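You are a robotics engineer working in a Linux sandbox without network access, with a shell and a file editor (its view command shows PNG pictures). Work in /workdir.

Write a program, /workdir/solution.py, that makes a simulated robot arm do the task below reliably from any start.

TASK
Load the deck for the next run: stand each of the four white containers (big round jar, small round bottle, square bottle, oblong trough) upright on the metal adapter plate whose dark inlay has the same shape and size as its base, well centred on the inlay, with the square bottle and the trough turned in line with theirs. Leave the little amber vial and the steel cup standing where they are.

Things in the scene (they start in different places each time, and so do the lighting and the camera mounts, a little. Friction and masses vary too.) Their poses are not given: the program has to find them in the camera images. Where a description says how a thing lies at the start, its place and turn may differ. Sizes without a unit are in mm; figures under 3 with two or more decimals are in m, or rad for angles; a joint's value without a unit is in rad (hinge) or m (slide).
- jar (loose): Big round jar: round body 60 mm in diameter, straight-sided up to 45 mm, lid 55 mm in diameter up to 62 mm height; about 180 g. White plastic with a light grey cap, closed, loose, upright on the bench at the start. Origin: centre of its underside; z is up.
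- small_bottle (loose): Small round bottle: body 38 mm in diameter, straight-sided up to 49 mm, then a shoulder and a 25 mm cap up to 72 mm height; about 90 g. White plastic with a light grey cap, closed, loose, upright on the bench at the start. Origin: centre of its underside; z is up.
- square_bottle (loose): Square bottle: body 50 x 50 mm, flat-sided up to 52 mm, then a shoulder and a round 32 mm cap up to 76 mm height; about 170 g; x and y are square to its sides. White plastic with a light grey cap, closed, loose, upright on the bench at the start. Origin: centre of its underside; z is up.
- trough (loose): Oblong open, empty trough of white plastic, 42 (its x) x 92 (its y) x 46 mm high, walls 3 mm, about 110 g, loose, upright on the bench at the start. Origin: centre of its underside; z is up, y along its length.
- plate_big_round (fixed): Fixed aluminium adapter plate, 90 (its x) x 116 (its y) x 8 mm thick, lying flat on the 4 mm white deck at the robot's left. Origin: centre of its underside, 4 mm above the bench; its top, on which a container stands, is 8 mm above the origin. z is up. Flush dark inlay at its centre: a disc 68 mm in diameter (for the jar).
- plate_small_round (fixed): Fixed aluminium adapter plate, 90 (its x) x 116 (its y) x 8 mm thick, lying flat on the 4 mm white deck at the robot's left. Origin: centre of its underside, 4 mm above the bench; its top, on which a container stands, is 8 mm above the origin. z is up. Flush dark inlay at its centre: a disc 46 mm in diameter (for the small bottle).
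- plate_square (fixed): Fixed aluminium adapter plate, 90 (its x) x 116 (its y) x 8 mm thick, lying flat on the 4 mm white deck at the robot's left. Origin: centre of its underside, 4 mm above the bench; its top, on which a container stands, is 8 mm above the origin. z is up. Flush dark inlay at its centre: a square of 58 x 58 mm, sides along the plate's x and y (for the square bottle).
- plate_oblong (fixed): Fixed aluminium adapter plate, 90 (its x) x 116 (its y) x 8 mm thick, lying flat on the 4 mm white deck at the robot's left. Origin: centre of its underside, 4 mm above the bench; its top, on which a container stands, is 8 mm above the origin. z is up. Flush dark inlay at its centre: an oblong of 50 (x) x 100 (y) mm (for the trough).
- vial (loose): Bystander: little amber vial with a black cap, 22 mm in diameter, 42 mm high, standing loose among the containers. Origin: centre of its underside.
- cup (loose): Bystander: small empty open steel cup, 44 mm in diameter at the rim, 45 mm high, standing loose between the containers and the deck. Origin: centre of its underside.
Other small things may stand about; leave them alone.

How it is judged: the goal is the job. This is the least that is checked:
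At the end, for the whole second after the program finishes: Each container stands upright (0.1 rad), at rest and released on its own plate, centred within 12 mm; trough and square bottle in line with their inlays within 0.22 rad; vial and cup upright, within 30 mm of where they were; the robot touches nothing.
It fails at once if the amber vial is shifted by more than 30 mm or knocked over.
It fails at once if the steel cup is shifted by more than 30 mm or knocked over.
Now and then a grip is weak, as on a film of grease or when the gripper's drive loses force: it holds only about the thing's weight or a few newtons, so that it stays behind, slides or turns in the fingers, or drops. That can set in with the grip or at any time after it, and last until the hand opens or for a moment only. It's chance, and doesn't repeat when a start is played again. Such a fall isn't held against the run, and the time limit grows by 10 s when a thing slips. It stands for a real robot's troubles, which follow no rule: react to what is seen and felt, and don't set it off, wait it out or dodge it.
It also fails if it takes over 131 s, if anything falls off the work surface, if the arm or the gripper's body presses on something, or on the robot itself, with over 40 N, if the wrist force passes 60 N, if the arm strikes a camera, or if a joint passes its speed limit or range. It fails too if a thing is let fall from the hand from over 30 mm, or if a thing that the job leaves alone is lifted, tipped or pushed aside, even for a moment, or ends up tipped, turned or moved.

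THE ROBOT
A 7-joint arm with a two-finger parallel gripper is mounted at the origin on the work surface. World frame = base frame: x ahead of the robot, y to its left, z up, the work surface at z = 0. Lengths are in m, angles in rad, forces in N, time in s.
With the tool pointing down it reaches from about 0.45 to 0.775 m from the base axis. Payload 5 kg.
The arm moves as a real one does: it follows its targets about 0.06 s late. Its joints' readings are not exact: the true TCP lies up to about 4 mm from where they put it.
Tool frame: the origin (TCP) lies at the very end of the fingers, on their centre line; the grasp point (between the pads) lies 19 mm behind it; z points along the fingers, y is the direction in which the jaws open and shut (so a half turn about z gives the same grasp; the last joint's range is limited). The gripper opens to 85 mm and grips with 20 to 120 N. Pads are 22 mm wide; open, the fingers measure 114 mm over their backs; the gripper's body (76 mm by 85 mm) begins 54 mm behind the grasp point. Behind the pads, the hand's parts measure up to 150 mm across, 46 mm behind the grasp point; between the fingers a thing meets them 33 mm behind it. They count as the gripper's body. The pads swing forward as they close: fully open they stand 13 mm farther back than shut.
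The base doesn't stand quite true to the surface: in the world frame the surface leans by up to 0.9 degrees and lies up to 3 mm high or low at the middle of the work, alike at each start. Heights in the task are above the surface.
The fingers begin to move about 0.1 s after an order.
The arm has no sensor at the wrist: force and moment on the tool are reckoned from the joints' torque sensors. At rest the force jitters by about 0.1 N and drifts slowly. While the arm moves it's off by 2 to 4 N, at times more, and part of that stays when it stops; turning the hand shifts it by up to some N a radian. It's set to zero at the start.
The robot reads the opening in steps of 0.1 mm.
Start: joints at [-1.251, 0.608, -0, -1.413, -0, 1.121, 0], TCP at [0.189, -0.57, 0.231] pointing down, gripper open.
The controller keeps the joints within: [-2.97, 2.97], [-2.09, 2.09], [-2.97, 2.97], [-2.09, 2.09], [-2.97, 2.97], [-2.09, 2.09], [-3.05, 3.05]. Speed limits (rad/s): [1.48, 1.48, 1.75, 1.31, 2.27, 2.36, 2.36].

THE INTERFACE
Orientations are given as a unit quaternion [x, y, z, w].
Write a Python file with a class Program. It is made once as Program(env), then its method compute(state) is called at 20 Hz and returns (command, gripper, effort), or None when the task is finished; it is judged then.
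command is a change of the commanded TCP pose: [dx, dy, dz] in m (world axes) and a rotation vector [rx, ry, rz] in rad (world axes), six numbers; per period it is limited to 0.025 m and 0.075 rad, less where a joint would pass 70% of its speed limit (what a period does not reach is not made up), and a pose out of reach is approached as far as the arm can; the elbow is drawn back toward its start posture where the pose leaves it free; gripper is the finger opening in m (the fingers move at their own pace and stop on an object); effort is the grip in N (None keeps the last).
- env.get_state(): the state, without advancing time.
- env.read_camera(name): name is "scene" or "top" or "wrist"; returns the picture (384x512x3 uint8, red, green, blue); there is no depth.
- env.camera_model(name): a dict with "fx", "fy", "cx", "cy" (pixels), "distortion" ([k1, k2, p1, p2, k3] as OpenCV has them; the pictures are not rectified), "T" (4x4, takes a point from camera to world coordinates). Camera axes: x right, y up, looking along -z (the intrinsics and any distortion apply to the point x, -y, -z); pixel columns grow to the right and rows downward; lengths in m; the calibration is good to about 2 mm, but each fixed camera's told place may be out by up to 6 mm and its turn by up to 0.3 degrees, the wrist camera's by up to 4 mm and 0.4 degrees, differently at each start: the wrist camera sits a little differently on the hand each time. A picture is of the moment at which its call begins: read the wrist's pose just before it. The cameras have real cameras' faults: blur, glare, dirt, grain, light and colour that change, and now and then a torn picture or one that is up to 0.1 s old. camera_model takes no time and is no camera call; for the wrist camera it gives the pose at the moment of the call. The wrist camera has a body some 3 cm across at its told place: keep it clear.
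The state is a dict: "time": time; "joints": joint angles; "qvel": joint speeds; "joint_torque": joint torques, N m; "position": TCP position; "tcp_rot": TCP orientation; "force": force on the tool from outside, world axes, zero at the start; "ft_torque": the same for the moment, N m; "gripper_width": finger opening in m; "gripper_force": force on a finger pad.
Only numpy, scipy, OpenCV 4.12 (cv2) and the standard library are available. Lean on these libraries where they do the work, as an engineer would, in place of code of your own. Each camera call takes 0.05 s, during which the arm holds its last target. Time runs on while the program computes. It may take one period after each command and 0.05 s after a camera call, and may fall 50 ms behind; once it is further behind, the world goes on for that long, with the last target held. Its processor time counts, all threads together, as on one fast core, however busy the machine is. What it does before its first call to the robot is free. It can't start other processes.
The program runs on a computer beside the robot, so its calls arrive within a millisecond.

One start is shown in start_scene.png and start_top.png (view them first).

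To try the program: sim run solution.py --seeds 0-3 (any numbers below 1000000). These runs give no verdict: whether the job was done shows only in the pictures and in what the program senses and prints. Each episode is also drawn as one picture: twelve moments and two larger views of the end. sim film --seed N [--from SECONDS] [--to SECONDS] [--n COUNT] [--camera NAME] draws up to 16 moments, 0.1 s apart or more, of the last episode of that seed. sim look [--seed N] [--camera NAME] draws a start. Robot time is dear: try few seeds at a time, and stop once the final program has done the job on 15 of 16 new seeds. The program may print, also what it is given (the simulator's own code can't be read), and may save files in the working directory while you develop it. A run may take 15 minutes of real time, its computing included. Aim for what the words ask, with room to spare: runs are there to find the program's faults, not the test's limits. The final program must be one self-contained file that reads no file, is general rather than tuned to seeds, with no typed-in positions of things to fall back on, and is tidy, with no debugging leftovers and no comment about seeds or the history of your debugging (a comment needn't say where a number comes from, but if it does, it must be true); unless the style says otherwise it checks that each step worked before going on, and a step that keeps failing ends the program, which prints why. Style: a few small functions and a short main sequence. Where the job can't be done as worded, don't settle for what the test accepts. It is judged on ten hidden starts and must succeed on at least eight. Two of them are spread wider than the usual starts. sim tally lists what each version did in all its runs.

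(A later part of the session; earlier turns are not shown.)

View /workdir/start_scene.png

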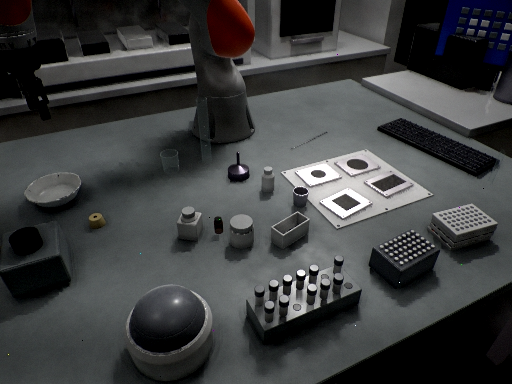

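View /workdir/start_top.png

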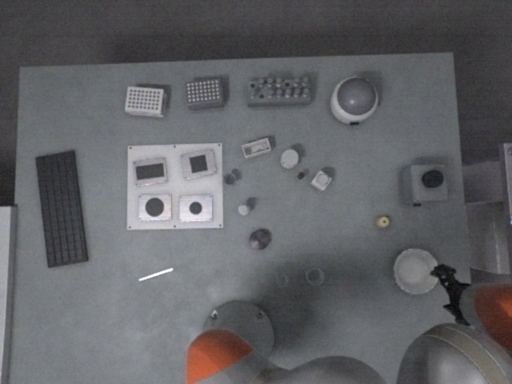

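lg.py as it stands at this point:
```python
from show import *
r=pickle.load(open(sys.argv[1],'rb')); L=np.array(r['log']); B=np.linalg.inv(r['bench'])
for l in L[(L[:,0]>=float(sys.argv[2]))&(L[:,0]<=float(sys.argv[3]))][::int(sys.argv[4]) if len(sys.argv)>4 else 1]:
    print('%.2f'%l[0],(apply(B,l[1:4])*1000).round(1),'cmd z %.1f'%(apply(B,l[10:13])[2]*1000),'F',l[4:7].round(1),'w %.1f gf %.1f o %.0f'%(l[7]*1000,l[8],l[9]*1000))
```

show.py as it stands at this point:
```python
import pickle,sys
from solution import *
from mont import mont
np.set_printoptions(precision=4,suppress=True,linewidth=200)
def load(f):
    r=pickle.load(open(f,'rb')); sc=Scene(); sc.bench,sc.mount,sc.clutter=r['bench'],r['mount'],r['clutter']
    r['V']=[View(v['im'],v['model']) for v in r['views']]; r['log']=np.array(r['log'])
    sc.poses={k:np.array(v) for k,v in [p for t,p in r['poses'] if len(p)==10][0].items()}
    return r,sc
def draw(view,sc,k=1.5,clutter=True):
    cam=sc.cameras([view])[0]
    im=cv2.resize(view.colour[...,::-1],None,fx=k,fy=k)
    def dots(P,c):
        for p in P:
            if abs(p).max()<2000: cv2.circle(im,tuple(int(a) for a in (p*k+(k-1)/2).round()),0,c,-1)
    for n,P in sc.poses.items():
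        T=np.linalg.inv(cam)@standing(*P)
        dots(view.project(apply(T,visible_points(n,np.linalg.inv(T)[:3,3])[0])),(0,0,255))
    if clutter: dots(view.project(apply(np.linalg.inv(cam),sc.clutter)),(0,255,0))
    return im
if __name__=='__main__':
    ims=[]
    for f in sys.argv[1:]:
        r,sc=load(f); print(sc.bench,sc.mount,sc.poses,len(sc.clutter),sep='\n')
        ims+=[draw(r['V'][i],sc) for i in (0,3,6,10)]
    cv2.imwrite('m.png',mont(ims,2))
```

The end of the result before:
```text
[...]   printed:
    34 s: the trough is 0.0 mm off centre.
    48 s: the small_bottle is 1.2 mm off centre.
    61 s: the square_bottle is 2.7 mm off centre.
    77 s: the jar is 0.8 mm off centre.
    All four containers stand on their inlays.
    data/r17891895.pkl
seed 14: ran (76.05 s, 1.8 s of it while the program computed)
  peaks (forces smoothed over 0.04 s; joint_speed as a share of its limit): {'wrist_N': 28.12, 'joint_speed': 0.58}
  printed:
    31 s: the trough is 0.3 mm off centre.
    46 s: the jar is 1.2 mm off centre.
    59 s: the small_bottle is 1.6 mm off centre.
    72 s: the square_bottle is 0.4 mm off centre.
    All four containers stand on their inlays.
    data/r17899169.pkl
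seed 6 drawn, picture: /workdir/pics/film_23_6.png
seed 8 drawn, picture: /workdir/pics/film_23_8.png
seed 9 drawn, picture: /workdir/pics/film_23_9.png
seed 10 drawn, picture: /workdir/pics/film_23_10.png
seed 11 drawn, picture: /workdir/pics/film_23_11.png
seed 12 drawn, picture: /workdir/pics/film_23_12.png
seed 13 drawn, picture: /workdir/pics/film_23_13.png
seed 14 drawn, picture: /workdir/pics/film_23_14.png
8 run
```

```bash
cd /workdir; python3 lg.py data/r17908053.pkl 61.3 68 3; echo; python3 lg.py data/r17699745.pkl 51.2 57 3; echo; python3 lg.py data/r17713958.pkl 23 30 3; cat > t6.py <<'E'
from show import *
import glob
ims=[]
for f in sorted(glob.glob('data/r*.pkl'))[-8:]:
    r,sc=load(f); L=r['log']; q=np.abs(np.diff(L[:,13:],axis=0))/np.diff(L[:,0])[:,None]/np.array([1.48,1.48,1.75,1.31,2.27,2.36,2.36]); i,j=np.unravel_index(q.argmax(),q.shape)
    print(f,'vmax',L[i,0],j,q.max().round(2),L[i,1:4],'qmax',np.abs(L[:,13:]).max(0).round(2),'Fz',L[L[:,6].argmax(),[0,6,7]])
    fin={k:np.array(v) for k,v in r['poses'][-1][1].items()}
    for n in HOLDS:
        for v in r['V'][11:][::-1]:
            c=sc.cameras([v])[0]; tcp=apply(c,np.array([0,0.027,0.155]))
            if c[2,3]<0.3 and np.hypot(*(tcp[:2]-fin[n][:2]))<0.03:
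                u,w=v.project(apply(np.linalg.inv(c),fin[n][:3])).astype(int); ims.append(cv2.resize(v.colour[w-64:w+64,u-64:u+64,::-1],(256,256),interpolation=cv2.INTER_CUBIC)); 
                print('  ',n,(np.linalg.inv(c)[:3,:3]@(fin[n]-sc.goal(n))[:3]*1000).round(1),round(wrap(fin[n][3]-sc.goal(n)[3],symmetry(n)),3)); break
cv2.imwrite('m.png',mont(ims,8))
E
python3 t6.py
```

View /workdir/m.png

View /workdir/pics/film_23_11.png

```text
61.34 [ 540.4 -121.5   86. ] cmd z 86.0 F [-0.3  0.  -0.5] w 36.6 gf 45.1 o 0
61.49 [ 518.9 -105.9   86. ] cmd z 86.0 F [ 0.9 -1.  -0.4] w 36.6 gf 45.1 o 0
61.64 [496.  -92.6  86. ] cmd z 86.0 F [ 0.7 -0.7  0.4] w 36.6 gf 45.1 o 0
61.79 [473.8 -77.9  86. ] cmd z 86.0 F [-1.6 -0.9 -0.2] w 37.3 gf 10.1 o 0
61.94 [467.1 -71.4  86. ] cmd z 86.0 F [ 0.4 -0.7  0.2] w 36.3 gf 49.1 o 0
62.09 [467.1 -71.6  86. ] cmd z 86.0 F [ 0.1 -0.6  0.2] w 36.3 gf 49.1 o 0
62.24 [466.1 -70.5  86. ] cmd z 86.0 F [ 0.5 -1.1 -0.2] w 36.3 gf 49.1 o 0
62.39 [463.2 -67.6  86. ] cmd z 86.0 F [-0.3  0.3 -0. ] w 36.3 gf 49.1 o 0
62.54 [461.2 -65.6  86. ] cmd z 86.0 F [-0.   0.2 -1.1] w 36.3 gf 49.1 o 0
62.69 [461.1 -65.5  86. ] cmd z 84.7 F [ 0.5  0.  -1.1] w 36.3 gf 49.1 o 0
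62.84 [461.3 -65.6  82.2] cmd z 74.8 F [ 0.5 -0.1 -0.3] w 36.3 gf 49.1 o 0
62.99 [461.2 -65.6  71.2] cmd z 63.5 F [ 0.2 -0.9 -0.2] w 36.3 gf 49.1 o 0
63.14 [461.1 -65.6  60.2] cmd z 56.0 F [ 0.   0.1 -1.6] w 36.3 gf 49.1 o 0
63.29 [461.  -65.5  55.8] cmd z 55.2 F [-0.  -0.4 -0.2] w 36.3 gf 49.1 o 0
63.44 [461.1 -65.5  54.8] cmd z 54.0 F [-0.3  0.2 -0.3] w 36.3 gf 49.1 o 0
63.59 [461.1 -65.6  53.6] cmd z 52.8 F [-0.2  0.2 -0.8] w 36.3 gf 49.1 o 0
63.74 [461.1 -65.5  52.4] cmd z 51.6 F [ 0.   0.  -0.6] w 36.3 gf 49.1 o 0
63.89 [461.1 -65.5  51.2] cmd z 50.4 F [-0.1 -0.3 -0.1] w 36.3 gf 49.1 o 0
64.04 [461.1 -65.6  50. ] cmd z 49.2 F [-0.2 -0.7 -0.3] w 36.3 gf 49.1 o 0
64.19 [461.1 -65.5  48.8] cmd z 48.0 F [-0.3 -1.1 -0.3] w 36.3 gf 49.1 o 0
64.34 [461.1 -65.5  47.6] cmd z 46.8 F [-0.4 -1.1 -0.2] w 36.3 gf 49.1 o 0
64.49 [461.1 -65.5  46.4] cmd z 45.6 F [-0.2 -0.5 -0.6] w 36.3 gf 49.1 o 0
64.64 [461.1 -65.5  45.2] cmd z 44.4 F [-0.4 -0.3 -1. ] w 36.3 gf 49.1 o 0
64.79 [461.1 -65.6  44. ] cmd z 43.2 F [-1.  -0.  -0.3] w 36.3 gf 49.1 o 0
64.94 [461.2 -65.5  42.8] cmd z 42.0 F [-1.1 -0.3 -1.2] w 36.3 gf 49.1 o 0
65.09 [461.2 -65.6  41.6] cmd z 40.8 F [-1.  -0.5 -0.7] w 36.3 gf 49.1 o 0
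65.24 [461.1 -65.6  40.4] cmd z 39.6 F [-0.9 -0.5 -0.4] w 36.3 gf 49.1 o 0
65.39 [461.1 -65.5  39.2] cmd z 38.4 F [-0.3 -0.8  0.1] w 36.3 gf 49.1 o 0
65.54 [461.1 -65.5  38. ] cmd z 37.2 F [-0.2 -1.2  0.1] w 36.3 gf 49.1 o 0
65.69 [461.1 -65.6  36.8] cmd z 36.0 F [-0.1 -1.3  0.2] w 36.3 gf 49.1 o 0
65.84 [461.2 -65.6  35.6] cmd z 34.8 F [-0.6 -1.8  0. ] w 36.3 gf 49.1 o 0
65.99 [461.1 -65.5  34.4] cmd z 33.6 F [-0.6 -0.9  0.2] w 36.3 gf 49.1 o 0
66.14 [461.1 -65.5  33.2] cmd z 32.4 F [-1.  -1.   0.2] w 36.3 gf 49.1 o 0
66.29 [461.1 -65.5  32. ] cmd z 31.2 F [-1.2 -0.4  0.4] w 36.3 gf 49.1 o 0
66.44 [461.2 -65.5  31.4] cmd z 31.7 F [-5.2  0.9 21.8] w 36.3 gf 51.6 o 58
66.59 [461.2 -65.6  31.7] cmd z 31.7 F [-0.9 -0.4  1.7] w 42.3 gf 0.0 o 58
66.74 [461.2 -65.6  31.7] cmd z 31.7 F [-0.9 -0.4  1.4] w 57.9 gf 0.0 o 58
66.89 [461.2 -65.6  32.2] cmd z 39.4 F [-0.6  0.   0.1] w 58.1 gf 0.0 o 58
67.04 [461.  -65.5  47.2] cmd z 70.4 F [-0.1 -1.  -1. ] w 58.1 gf 0.0 o 58
67.19 [461.1 -65.6  85.2] cmd z 114.2 F [-0.5  0.4  0.1] w 58.1 gf 0.0 o 58
67.34 [461.5 -65.7 123.8] cmd z 137.4 F [-0.2 -0.7  1.5] w 58.1 gf 0.0 o 58
67.49 [461.5 -65.6 139.6] cmd z 140.0 F [-0.3 -0.2  2.2] w 58.1 gf 0.0 o 58
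67.64 [461.3 -65.6 140.1] cmd z 140.0 F [-0.6 -0.3  0.3] w 58.1 gf 0.0 o 58
67.89 [461.2 -65.6 140. ] cmd z 140.0 F [ 0.1 -0.9  0. ] w 58.1 gf 0.0 o 85

51.22 [ 500.1 -425.2   15.3] cmd z 17.7 F [ 3.7 -0.3 -2.1] w 41.5 gf 45.9 o 0
51.37 [ 499.9 -425.1   20.4] cmd z 28.6 F [ 3.   0.3 -2. ] w 41.5 gf 45.9 o 0
51.52 [ 499.9 -425.1   33.7] cmd z 45.0 F [ 3.1 -0.2 -2.2] w 41.5 gf 45.9 o 0
51.67 [ 500.  -425.1   50.2] cmd z 61.4 F [ 3.2  0.4 -2.2] w 41.3 gf 45.9 o 0
51.82 [ 500.3 -425.3   61.6] cmd z 61.4 F [ 3.  -0.4  0.3] w 41.9 gf 8.1 o 0
51.97 [ 500.  -425.1   61.4] cmd z 61.4 F [ 3.1 -0.1 -0.7] w 41.2 gf 52.8 o 0
52.12 [ 500.  -425.1   61.3] cmd z 61.4 F [ 3.  -0.2 -0.6] w 41.2 gf 52.8 o 0
52.27 [ 500.1 -425.2   61.2] cmd z 58.1 F [ 3.2 -0.1  0.2] w 41.2 gf 52.8 o 0
52.42 [ 500.1 -425.2   55. ] cmd z 48.3 F [ 2.8  1.  -0.6] w 41.2 gf 52.8 o 0
52.57 [ 499.9 -425.1   46.2] cmd z 44.9 F [ 3.5  0.6 -0.7] w 41.2 gf 52.8 o 0
52.72 [ 500.  -425.1   44.5] cmd z 43.8 F [3.3 0.2 0.3] w 41.2 gf 52.8 o 0
52.87 [ 500.  -425.1   43.4] cmd z 42.6 F [ 3.6  1.  -0.2] w 41.2 gf 52.8 o 0
53.02 [ 500.  -425.1   42.2] cmd z 41.4 F [ 3.9  0.2 -0.4] w 41.2 gf 52.8 o 0
53.17 [ 500.  -425.1   41. ] cmd z 40.3 F [ 4.6  0.3 -0.9] w 41.2 gf 52.8 o 0
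53.32 [ 500.  -425.1   39.8] cmd z 39.1 F [ 4.6  0.3 -1.4] w 41.2 gf 52.8 o 0
53.47 [ 500.  -425.1   38.6] cmd z 37.9 F [ 4.9  0.3 -1.2] w 41.2 gf 52.8 o 0
53.62 [ 500.  -425.2   37.5] cmd z 36.7 F [ 4.3  0.7 -1.4] w 41.2 gf 52.8 o 0
53.77 [ 500.  -425.1   36.3] cmd z 35.5 F [ 4.1  0.3 -0.8] w 41.2 gf 52.8 o 0
53.92 [ 500.  -425.1   35.1] cmd z 34.3 F [ 3.4 -0.1 -1.1] w 41.2 gf 52.8 o 0
54.07 [ 500.  -425.1   33.9] cmd z 33.1 F [ 3.1 -0.3 -0.8] w 41.2 gf 52.8 o 0
54.22 [ 500.  -425.1   32.7] cmd z 32.0 F [ 3.2 -0.5 -0.6] w 41.2 gf 52.8 o 0
54.37 [ 500.  -425.1   31.5] cmd z 30.8 F [ 3.7 -0.1 -0.8] w 41.2 gf 52.8 o 0
54.52 [ 500.  -425.1   30.3] cmd z 29.6 F [ 4.  -0.2 -1.3] w 41.2 gf 52.8 o 0
54.67 [ 500.  -425.1   29.1] cmd z 28.4 F [ 3.3 -0.1 -1.3] w 41.2 gf 52.8 o 0
54.82 [ 500.  -425.1   28. ] cmd z 27.2 F [ 3.4 -0.4 -1.4] w 41.2 gf 52.8 o 0
54.97 [ 500.  -425.1   26.8] cmd z 26.0 F [ 2.9 -0.1 -1.6] w 41.2 gf 52.8 o 0
55.12 [ 500.  -425.1   25.6] cmd z 24.8 F [ 3.4 -0.5 -0.7] w 41.2 gf 52.8 o 0
55.27 [ 500.  -425.2   24.4] cmd z 23.7 F [ 3.   0.  -0.7] w 41.2 gf 52.8 o 0
55.42 [ 500.  -425.1   23.2] cmd z 22.5 F [ 2.7  0.1 -0.6] w 41.2 gf 52.8 o 0
55.57 [ 500.  -425.1   22. ] cmd z 21.3 F [ 2.7 -0.5 -0.6] w 41.2 gf 52.8 o 0
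55.72 [ 500.  -425.1   20.9] cmd z 20.1 F [ 2.7 -0.2 -1. ] w 41.2 gf 52.8 o 0
55.87 [ 500.  -425.2   19.7] cmd z 18.9 F [ 3.  -0.1 -0.6] w 41.2 gf 52.8 o 0
56.02 [ 500.  -425.1   18.5] cmd z 17.7 F [ 3.2 -0.1 -0.5] w 41.2 gf 52.8 o 0
56.17 [ 500.  -425.1   18.3] cmd z 18.4 F [ 3.5  0.1 -0.2] w 41.2 gf 53.1 o 62
56.32 [ 500.  -425.1   18.4] cmd z 18.4 F [3.4 0.1 0.5] w 54.4 gf 0.0 o 62
56.47 [ 500.  -425.1   18.4] cmd z 18.4 F [ 3.5 -0.   0.4] w 62.0 gf 0.0 o 62
56.62 [ 499.8 -425.    21.6] cmd z 35.8 F [ 4.2  0.3 -2.6] w 62.0 gf 0.0 o 62
56.77 [ 499.8 -424.9   47.1] cmd z 79.2 F [ 3.4 -0.6 -3.2] w 62.0 gf 0.0 o 62
56.92 [ 500.1 -425.2   95.3] cmd z 122.6 F [ 2.8 -1.1  1.7] w 62.0 gf 0.0 o 62

23.03 [ 349.4 -355.9   45.6] cmd z 37.7 F [-1.3  1.1 -0.5] w 58.1 gf 0.0 o 58
23.18 [ 349.5 -355.9   33.9] cmd z 27.3 F [-0.3  0.6 -0.6] w 58.1 gf 0.0 o 58
23.33 [ 349.4 -355.8   26.2] cmd z 26.0 F [ 0.2  1.7 -1.4] w 58.1 gf 0.0 o 58
23.48 [ 349.5 -355.9   25.9] cmd z 26.0 F [-0.1  1.8 -0.6] w 58.1 gf 0.0 o 0
23.63 [ 349.5 -355.8   25.9] cmd z 26.0 F [-2.5  1.  11.7] w 37.3 gf 15.0 o 0
23.78 [ 349.5 -356.    26.2] cmd z 26.9 F [-1.8  3.4 11.6] w 36.6 gf 43.6 o 0
23.93 [ 349.4 -355.8   28.8] cmd z 35.4 F [-0.1  0.8 -2.7] w 36.6 gf 45.0 o 0
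24.08 [ 349.4 -355.8   40. ] cmd z 51.4 F [ 0.2 -0.1 -3.3] w 36.6 gf 45.0 o 0
24.23 [ 349.5 -355.8   56.7] cmd z 68.3 F [ 0.1  0.9 -2.6] w 36.6 gf 45.0 o 0
24.38 [ 349.5 -355.9   73.5] cmd z 82.4 F [ 0.6  0.2 -2.2] w 36.5 gf 45.1 o 0
24.53 [ 349.6 -356.    84.6] cmd z 85.2 F [ 0.2  0.5 -0.3] w 36.3 gf 49.0 o 0
24.68 [ 349.5 -355.9   85.2] cmd z 85.2 F [ 0.3  0.4 -1.9] w 36.3 gf 49.0 o 0
24.83 [ 349.5 -355.9   85.1] cmd z 85.2 F [ 0.2  0.4 -1.9] w 36.3 gf 49.0 o 0
24.98 [ 349.5 -355.9   85.1] cmd z 84.0 F [ 0.3  0.5 -1.9] w 36.3 gf 49.0 o 0
25.13 [ 349.6 -356.    81.4] cmd z 74.2 F [-0.3  1.3 -0.6] w 36.3 gf 49.0 o 0
25.28 [ 349.5 -355.9   70.7] cmd z 63.3 F [ 0.2  1.2 -1.7] w 36.3 gf 49.0 o 0
25.43 [ 349.4 -355.8   59.9] cmd z 56.0 F [-0.2 -0.1 -2.6] w 36.3 gf 49.0 o 0
25.58 [ 349.4 -355.8   55.7] cmd z 55.2 F [-0.  -0.1 -2. ] w 36.3 gf 49.0 o 0
25.73 [ 349.5 -355.9   54.8] cmd z 54.0 F [ 0.4 -0.3 -1.6] w 36.3 gf 49.0 o 0
25.88 [ 349.4 -355.9   53.6] cmd z 52.8 F [-0.3 -0.4 -2.3] w 36.3 gf 49.0 o 0
26.03 [ 349.4 -355.8   52.4] cmd z 51.7 F [-0.4 -0.1 -2. ] w 36.3 gf 49.0 o 0
26.18 [ 349.5 -355.9   51.2] cmd z 50.5 F [-0.4  0.2 -1.7] w 36.3 gf 49.0 o 0
26.33 [ 349.5 -355.9   50. ] cmd z 49.3 F [-0.4  0.5 -1.6] w 36.3 gf 49.0 o 0
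26.48 [ 349.4 -355.9   48.8] cmd z 48.1 F [-0.3  1.2 -1.8] w 36.3 gf 49.0 o 0
26.63 [ 349.5 -355.9   47.7] cmd z 46.9 F [-0.5  1.  -2. ] w 36.3 gf 49.0 o 0
26.78 [ 349.4 -355.8   46.5] cmd z 45.7 F [-0.7  1.1 -1.8] w 36.3 gf 49.0 o 0
26.93 [ 349.5 -355.9   45.3] cmd z 44.5 F [-1.   1.2 -1.7] w 36.3 gf 49.0 o 0
27.08 [ 349.4 -355.9   44.1] cmd z 43.3 F [-1.2  1.  -0.9] w 36.3 gf 49.0 o 0
27.23 [ 349.4 -355.9   42.9] cmd z 42.2 F [-1.4  1.1 -1. ] w 36.3 gf 49.0 o 0
27.38 [ 349.5 -355.9   41.7] cmd z 41.0 F [-1.2  1.  -0.7] w 36.3 gf 49.0 o 0
27.53 [ 349.4 -355.9   40.5] cmd z 39.8 F [-0.7  1.3 -1. ] w 36.3 gf 49.0 o 0
27.68 [ 349.4 -355.9   39.3] cmd z 38.6 F [-0.3  1.3 -1.1] w 36.3 gf 49.0 o 0
27.83 [ 349.5 -355.9   38.1] cmd z 37.4 F [-0.1  0.8 -1.7] w 36.3 gf 49.0 o 0
27.98 [ 349.4 -355.9   37. ] cmd z 36.2 F [-0.4  0.6 -1.4] w 36.3 gf 49.0 o 0
28.13 [ 349.5 -355.9   35.8] cmd z 35.0 F [-0.9  0.7 -1.6] w 36.3 gf 49.0 o 0
28.28 [ 349.4 -355.9   34.6] cmd z 33.9 F [-0.8  0.6 -1.4] w 36.3 gf 49.0 o 0
28.43 [ 349.5 -355.9   33.4] cmd z 32.7 F [-0.4  0.9 -0.8] w 36.3 gf 49.0 o 0
28.58 [ 349.5 -355.9   32.2] cmd z 31.5 F [-0.5  1.1 -1.5] w 36.3 gf 49.0 o 0
28.73 [ 349.5 -355.9   31.1] cmd z 30.3 F [-0.6  0.5 -1.7] w 36.3 gf 49.0 o 0
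28.88 [ 349.4 -355.9   29.9] cmd z 29.1 F [-0.6  0.8 -1.8] w 36.3 gf 49.0 o 0
29.03 [ 349.5 -355.9   29.8] cmd z 29.8 F [-0.4  0.8 -2.2] w 36.3 gf 49.1 o 58
29.18 [ 349.5 -355.8   29.8] cmd z 29.8 F [-0.4  0.9 -1.1] w 49.5 gf 0.0 o 58
29.33 [ 349.4 -355.8   29.8] cmd z 29.8 F [-0.4  0.8 -1.3] w 58.1 gf 0.0 o 58
29.48 [ 349.3 -355.7   32.8] cmd z 45.6 F [-0.8  0.8 -3. ] w 58.1 gf 0.0 o 58
29.63 [ 349.3 -355.6   56. ] cmd z 84.9 F [ 0.3  0.  -2.7] w 58.1 gf 0.0 o 58
29.78 [ 349.5 -355.9   99.5] cmd z 124.3 F [0.1 1.4 0.1] w 58.1 gf 0.0 o 58
29.93 [ 349.7 -356.   131.5] cmd z 140.0 F [-1.  -0.1  2. ] w 58.1 gf 0.0 o 58
data/r17657520.pkl vmax 11.3 6 0.58 [ 0.5706 -0.3942  0.2678] qmax [1.25 1.04 0.36 2.05 0.22 1.43 1.24] Fz [21.825  31.8657  0.0416]
   jar [ 0.7 -0.3 -0.1] 0.0
   small_bottle [ 0.7 -0.2 -0. ] 0.0
   square_bottle [0.3 0.3 0.1] -0.01
   trough [0.5 0.5 0.1] -0.002
data/r17667713.pkl vmax 63.25 6 0.7 [ 0.4509 -0.0686  0.1384] qmax [1.25 1.08 0.42 2.04 0.32 1.43 1.72] Fz [52.4917 39.1858  0.0416]
   jar [0.9 0.2 0. ] 0.0
   small_bottle [0.9 0.1 0. ] 0.0
   square_bottle [1.8 0.3 0.1] 0.004
   trough [0.1 0.  0. ] 0.006
data/r17699745.pkl vmax 72.7167 6 0.63 [0.4641 0.0836 0.1346] qmax [1.25 1.01 0.36 1.97 0.22 1.43 1.93] Fz [51.0167 36.9717  0.0416]
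   jar [ 1.  -0.3 -0.1] 0.0
   small_bottle [0.8 0.2 0.1] 0.0
   square_bottle [ 1.5 -0.  -0. ] -0.01
   trough [-0.1 -0.1 -0. ] -0.007
data/r17713958.pkl vmax 11.35 6 0.58 [ 0.5725 -0.3839  0.265 ] qmax [1.25 1.1  0.36 2.04 0.26 1.43 1.69] Fz [77.9833 43.5391  0.0416]
   jar [0.9 0.3 0.1] 0.0
   small_bottle [0.7 0.1 0. ] 0.0
   square_bottle [0.9 1.  0.3] -0.007
   trough [ 0.3 -0.1 -0. ] 0.001
data/r17891895.pkl vmax 35.4333 6 0.65 [ 0.6298 -0.0627  0.1405] qmax [1.25 1.1  0.36 1.95 0.22 1.43 2.12] Fz [23.0917 36.5832  0.0416]
   jar [0.7 0.3 0.1] 0.0
   small_bottle [1.  0.6 0.2] 0.0
   square_bottle [2.7 0.1 0. ] 0.0
   trough [ 0. -0. -0.] -0.002
data/r17899169.pkl vmax 11.3 6 0.58 [ 0.5707 -0.3942  0.2678] qmax [1.25 1.14 0.36 2.05 0.24 1.43 2.04] Fz [21.6417 34.6225  0.0416]
   jar [ 1.2 -0.2 -0.1] 0.0
   small_bottle [ 1.6 -0.2 -0. ] 0.0
   square_bottle [-0.   0.4  0.1] -0.014
   trough [ 0.3 -0.  -0. ] -0.006
data/r17899866.pkl vmax 72.15 6 0.65 [ 0.5821 -0.0944  0.1405] qmax [1.25 1.09 0.36 2.08 0.23 1.43 2.19] Fz [40.4417 42.583   0.0416]
   jar [1.4 0.3 0.1] 0.0
   small_bottle [1. 0. 0.] 0.0
   square_bottle [2.3 0.5 0.1] 0.014
   trough [-0.1  0.7  0.2] 0.003
data/r17908053.pkl vmax 11.3 6 0.58 [ 0.5706 -0.3943  0.2678] qmax [1.25 1.07 0.36 2.05 0.22 1.43 1.95] Fz [36.5917 37.9583  0.0416]
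   jar [ 1.2 -0.1 -0. ] 0.0
   small_bottle [1.7 0.8 0.2] 0.0
   square_bottle [ 2.1 -0.1 -0. ] 0.005
   trough [ 0.3 -0.  -0. ] -0.006
```

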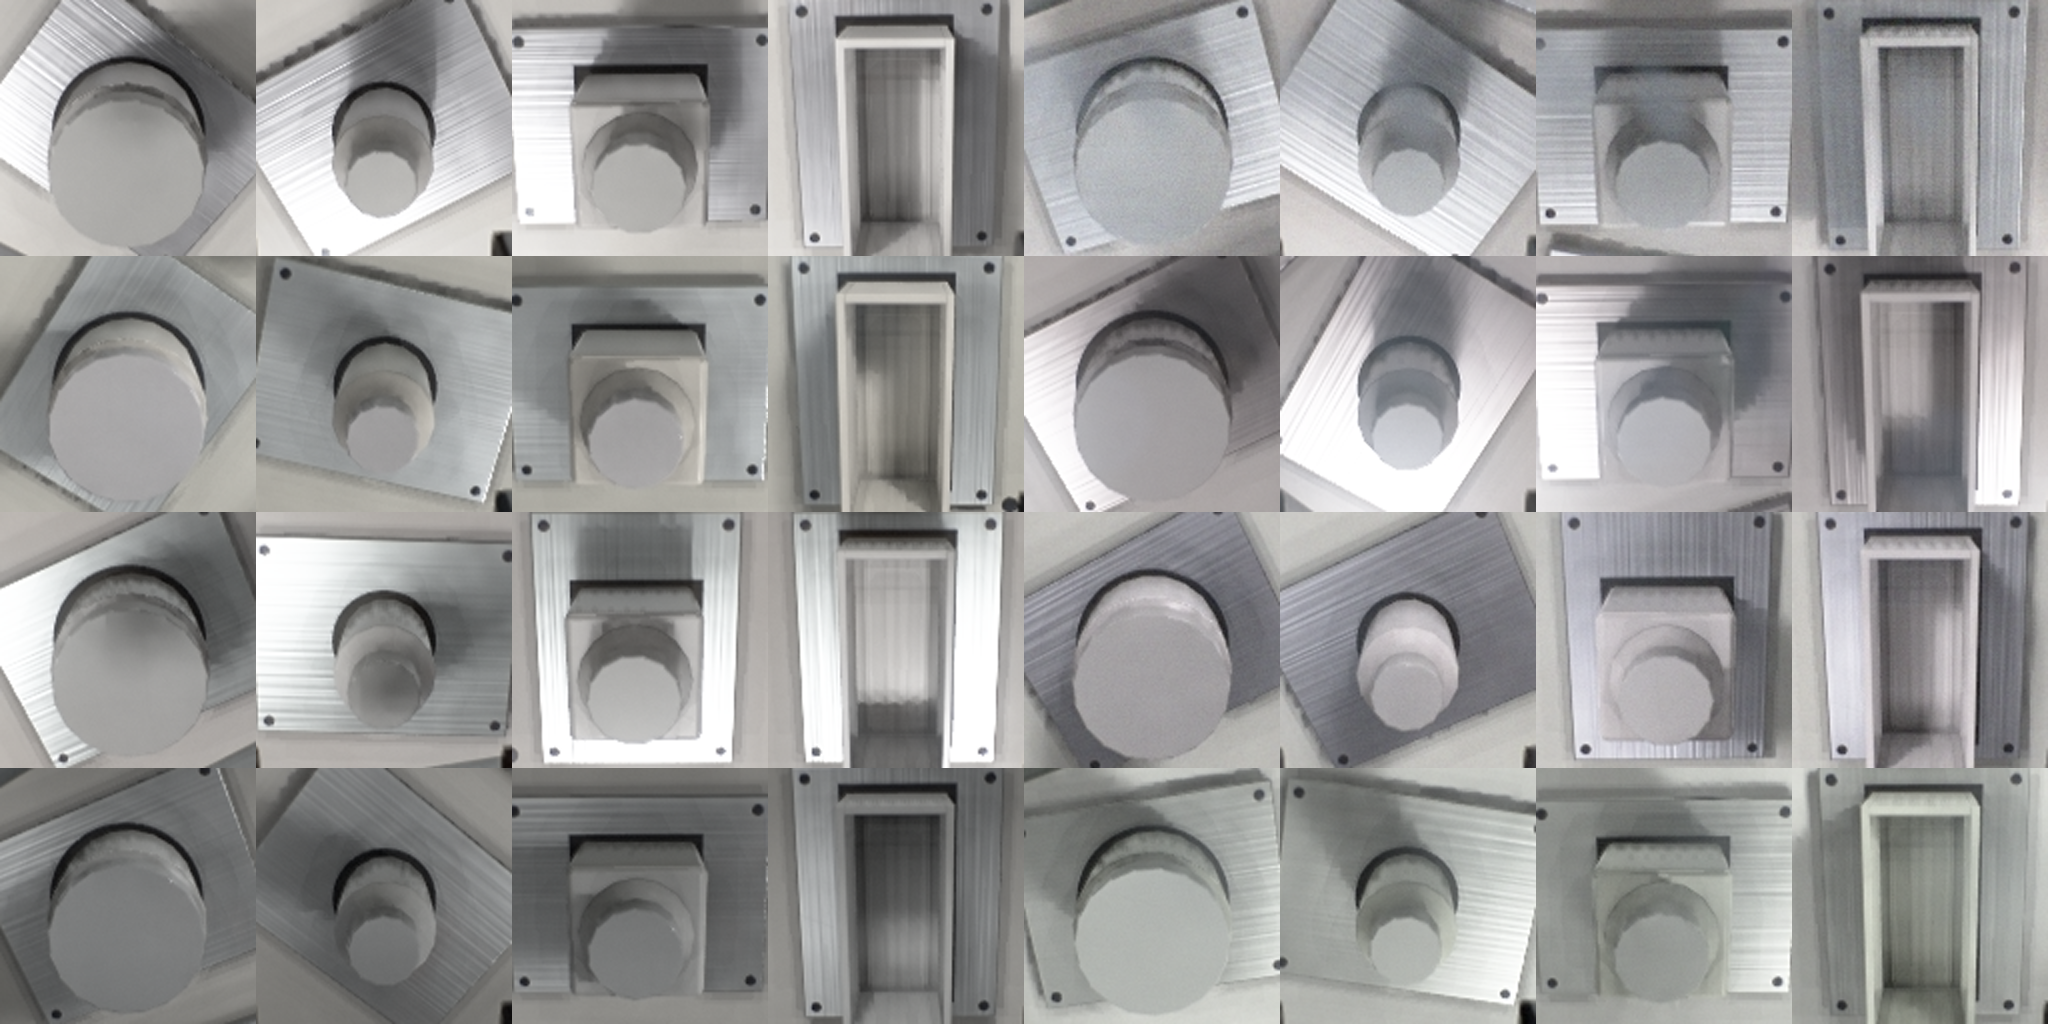

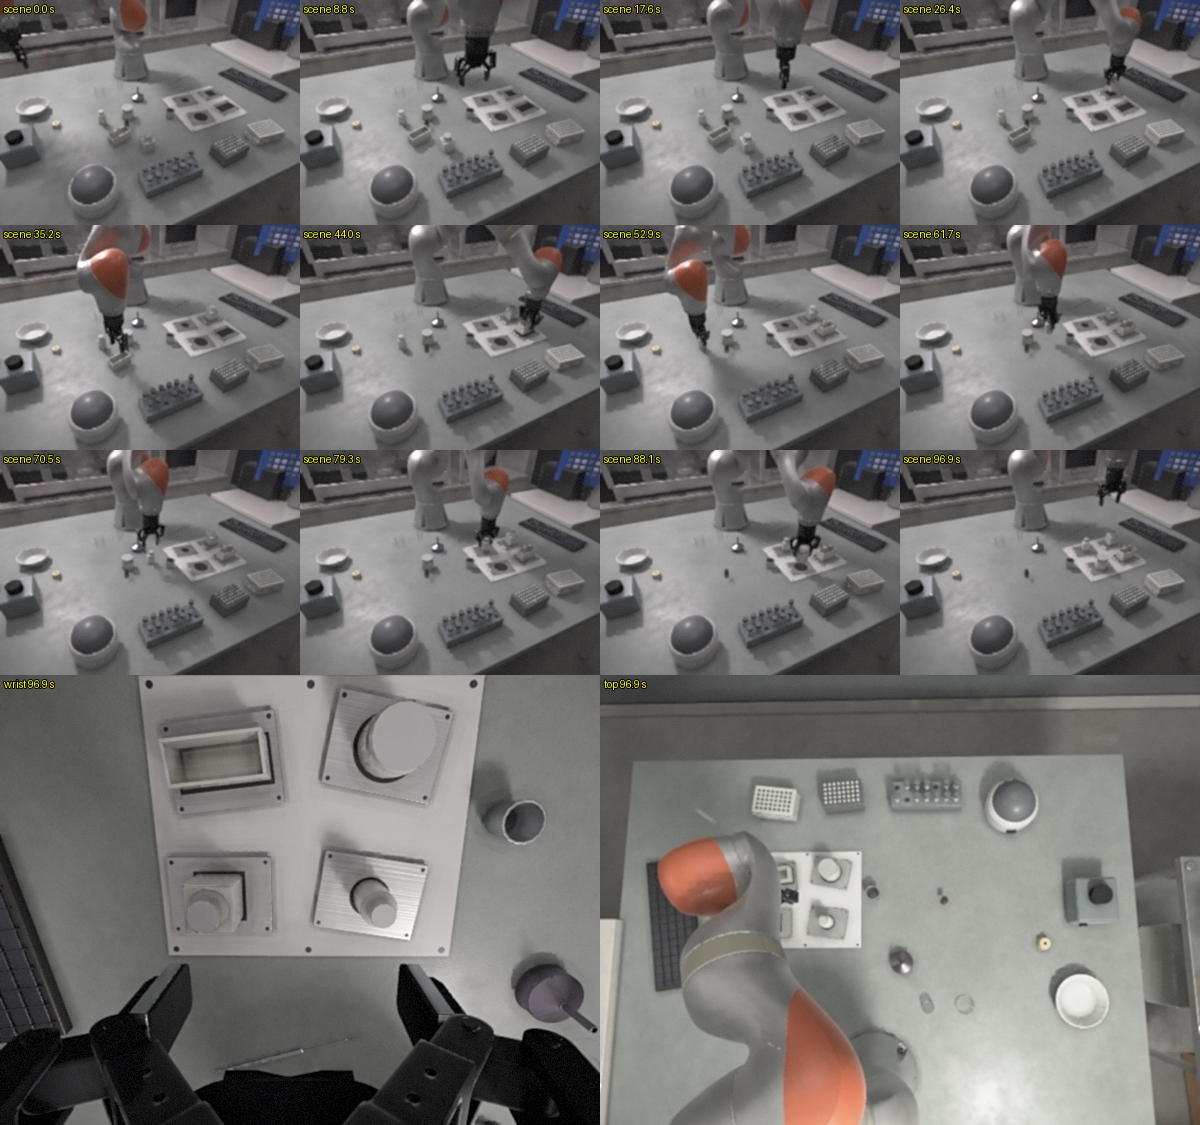

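```bash
cd /workdir; cat > t7.py <<'E'
from show import *
import glob
for f in sorted(glob.glob('data/r*.pkl'))[2:]:
    r,sc=load(f); L=r['log']; i=np.abs(L[:,16]).argmax()
    print(f[5:],'q4 %.2f t%.0f r%.3f z%.2f'%(L[i,16],L[i,0],np.hypot(*L[i,1:3]),L[i,3]),end=' | ')
    for n in HOLDS:
        p=sc.poses[n]; g=plan_grip(sc,n,p,np.arctan2(p[1],p[0]))
        print('%s r%.2f a%.2f c%2.0f/%3.0f s%2.0f'%(n[:2],np.hypot(*p[:2]),np.arctan2(p[1],p[0]),min(99,g.clearance*1e3),min(99,1e3*hand_clearance(g.hand,g.opening,sc.clutter)),g.shift*1e3),end=' | ')
    print(len(sc.clutter),sc.bench[2].round(4),sc.mount[:3,3].round(4))
E
python3 t7.py
```

```text
r16533549.pkl q4 -2.04 t34 r0.436 z0.07 | ja r0.65 a-0.69 c99/ 46 s 0 | sm r0.57 a-0.22 c43/ 99 s 0 | sq r0.71 a-0.19 c74/ 50 s 0 | tr r0.44 a-0.64 c99/ 64 s 0 | 2206 [ 0.0153 -0.0132  0.9998 -0.0116] [ 0.0042 -0.0024 -0.0004]
r16534974.pkl q4 -2.05 t64 r0.429 z0.08 | ja r0.59 a-0.10 c23/ 99 s 0 | sm r0.51 a-0.45 c42/ 50 s 0 | sq r0.67 a-0.58 c99/ 98 s 0 | tr r0.49 a-0.69 c28/ 93 s 0 | 2162 [ 0.0136 -0.0139  0.9998 -0.0104] [-0.0007 -0.0028 -0.0004]
r16899957.pkl q4 -2.04 t37 r0.434 z0.07 | ja r0.65 a-0.21 c24/ 85 s 0 | sm r0.71 a-0.34 c26/ 53 s 0 | sq r0.44 a-0.55 c99/ 40 s 0 | tr r0.56 a-0.20 c-0/ 99 s 0 | 2034 [ 0.013  -0.013   0.9998 -0.0119] [ 0.0014 -0.0038 -0.0004]
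r16905530.pkl q4 -2.04 t55 r0.431 z0.08 | ja r0.62 a-0.05 c34/ 99 s 0 | sm r0.69 a-0.50 c99/ 85 s 0 | sq r0.45 a-0.39 c61/ 27 s 0 | tr r0.55 a-0.77 c99/ 56 s 0 | 2434 [ 0.0031 -0.0135  0.9999 -0.0067] [-0.0009  0.0008 -0.    ]
r16907950.pkl q4 -2.08 t67 r0.423 z0.07 | ja r0.43 a-0.54 c51/ 99 s 0 | sm r0.66 a-0.52 c75/ 99 s 0 | sq r0.72 a-0.06 c99/ 22 s 0 | tr r0.44 a-0.14 c32/ 99 s 0 | 2113 [ 0.0155 -0.0131  0.9998 -0.0153] [ 0.001  -0.0005 -0.0003]
r16911097.pkl q4 -2.01 t67 r0.444 z0.07 | ja r0.48 a-0.40 c38/ 29 s 0 | sm r0.45 a-0.62 c26/ 50 s 0 | sq r0.71 a-0.48 c99/ 44 s 0 | tr r0.60 a-0.18 c16/  5 s10 | 2244 [ 0.0113 -0.0129  0.9999 -0.0084] [ 0.0008 -0.0008 -0.0003]
r17039327.pkl q4 -1.77 t4 r0.473 z0.28 | ja r0.44 a-0.44 c17/ 21 s 0 | sm r0.58 a-0.50 c40/ 99 s 0 | sq r0.71 a-0.23 c86/ 64 s 0 | tr r0.46 a-0.14 c20/ 16 s 0 | 2346 [ 0.0153 -0.0128  0.9998 -0.0094] [-0.0003 -0.0006 -0.0003]
r17246441.pkl q4 -2.08 t83 r0.420 z0.07 | ja r0.51 a-0.47 c27/ 99 s 0 | sm r0.67 a-0.27 c46/ 76 s 0 | sq r0.42 a-0.42 c29/ 99 s 0 | tr r0.71 a-0.53 c99/ 34 s 0 | 2035 [ 0.0125 -0.0125  0.9998 -0.0098] [ 0.003  -0.0005 -0.0003]
r17657520.pkl q4 -2.05 t37 r0.430 z0.07 | ja r0.51 a-0.15 c25/ 78 s 0 | sm r0.67 a-0.33 c42/ 99 s 0 | sq r0.53 a-0.77 c99/ 22 s 0 | tr r0.62 a-0.12 c15/ 99 s 0 | 2280 [ 0.0141 -0.0136  0.9998 -0.0138] [ 0.0033 -0.0035 -0.0004]
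r17667713.pkl q4 -2.04 t68 r0.434 z0.07 | ja r0.44 a-0.44 c17/ 21 s 0 | sm r0.58 a-0.50 c40/ 99 s 0 | sq r0.71 a-0.23 c86/ 64 s 0 | tr r0.46 a-0.14 c20/ 16 s 0 | 2343 [ 0.0152 -0.0128  0.9998 -0.0094] [-0.0004 -0.0006 -0.0003]
r17699745.pkl q4 -1.97 t67 r0.456 z0.07 | ja r0.55 a-0.57 c33/ 99 s 0 | sm r0.52 a-0.14 c24/ 85 s 0 | sq r0.63 a-0.24 c33/ 99 s 0 | tr r0.66 a-0.71 c39/ 28 s 0 | 2079 [ 0.0147 -0.0139  0.9998 -0.0111] [ 0.0024 -0.0019 -0.0004]
r17713958.pkl q4 -2.04 t77 r0.437 z0.07 | ja r0.71 a-0.37 c99/ 65 s 0 | sm r0.50 a-0.80 c48/ 62 s 0 | sq r0.62 a-0.12 c49/ 99 s 0 | tr r0.44 a-0.42 c42/ 99 s 0 | 1666 [ 0.0153 -0.0123  0.9998 -0.0107] [-0.0001 -0.0013 -0.0003]
r17891895.pkl q4 -1.95 t71 r0.463 z0.07 | ja r0.48 a-0.58 c40/ 66 s 0 | sm r0.63 a-0.22 c36/ 99 s 0 | sq r0.53 a-0.25 c21/ 76 s 0 | tr r0.70 a-0.57 c99/ 76 s 0 | 1964 [ 0.0147 -0.0131  0.9998 -0.0096] [-0.0005 -0.0018 -0.0004]
r17899169.pkl q4 -2.05 t63 r0.429 z0.07 | ja r0.66 a-0.36 c52/ 99 s 0 | sm r0.45 a-0.18 c42/ 21 s 0 | sq r0.43 a-0.52 c47/ 51 s 0 | tr r0.72 a-0.08 c99/ 33 s 0 | 2360 [ 0.0109 -0.0114  0.9999 -0.0092] [ 0.0005 -0.0029 -0.0004]
r17899866.pkl q4 -2.08 t22 r0.421 z0.07 | ja r0.64 a-0.49 c37/ 99 s 0 | sm r0.58 a-0.27 c30/ 99 s 0 | sq r0.42 a-0.60 c99/ 40 s 0 | tr r0.45 a-0.13 c32/ 10 s 0 | 2185 [ 0.014  -0.0135  0.9998 -0.0089] [ 0.0007  0.0004 -0.    ]
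r17908053.pkl q4 -2.05 t74 r0.432 z0.08 | ja r0.48 a-0.40 c29/ 49 s 0 | sm r0.53 a-0.62 c42/ 99 s 0 | sq r0.70 a-0.26 c45/ 79 s 0 | tr r0.64 a-0.44 c25/ 99 s 0 | 2416 [ 0.0149 -0.0117  0.9998 -0.014 ] [ 0.0013 -0.0037 -0.0004]
```

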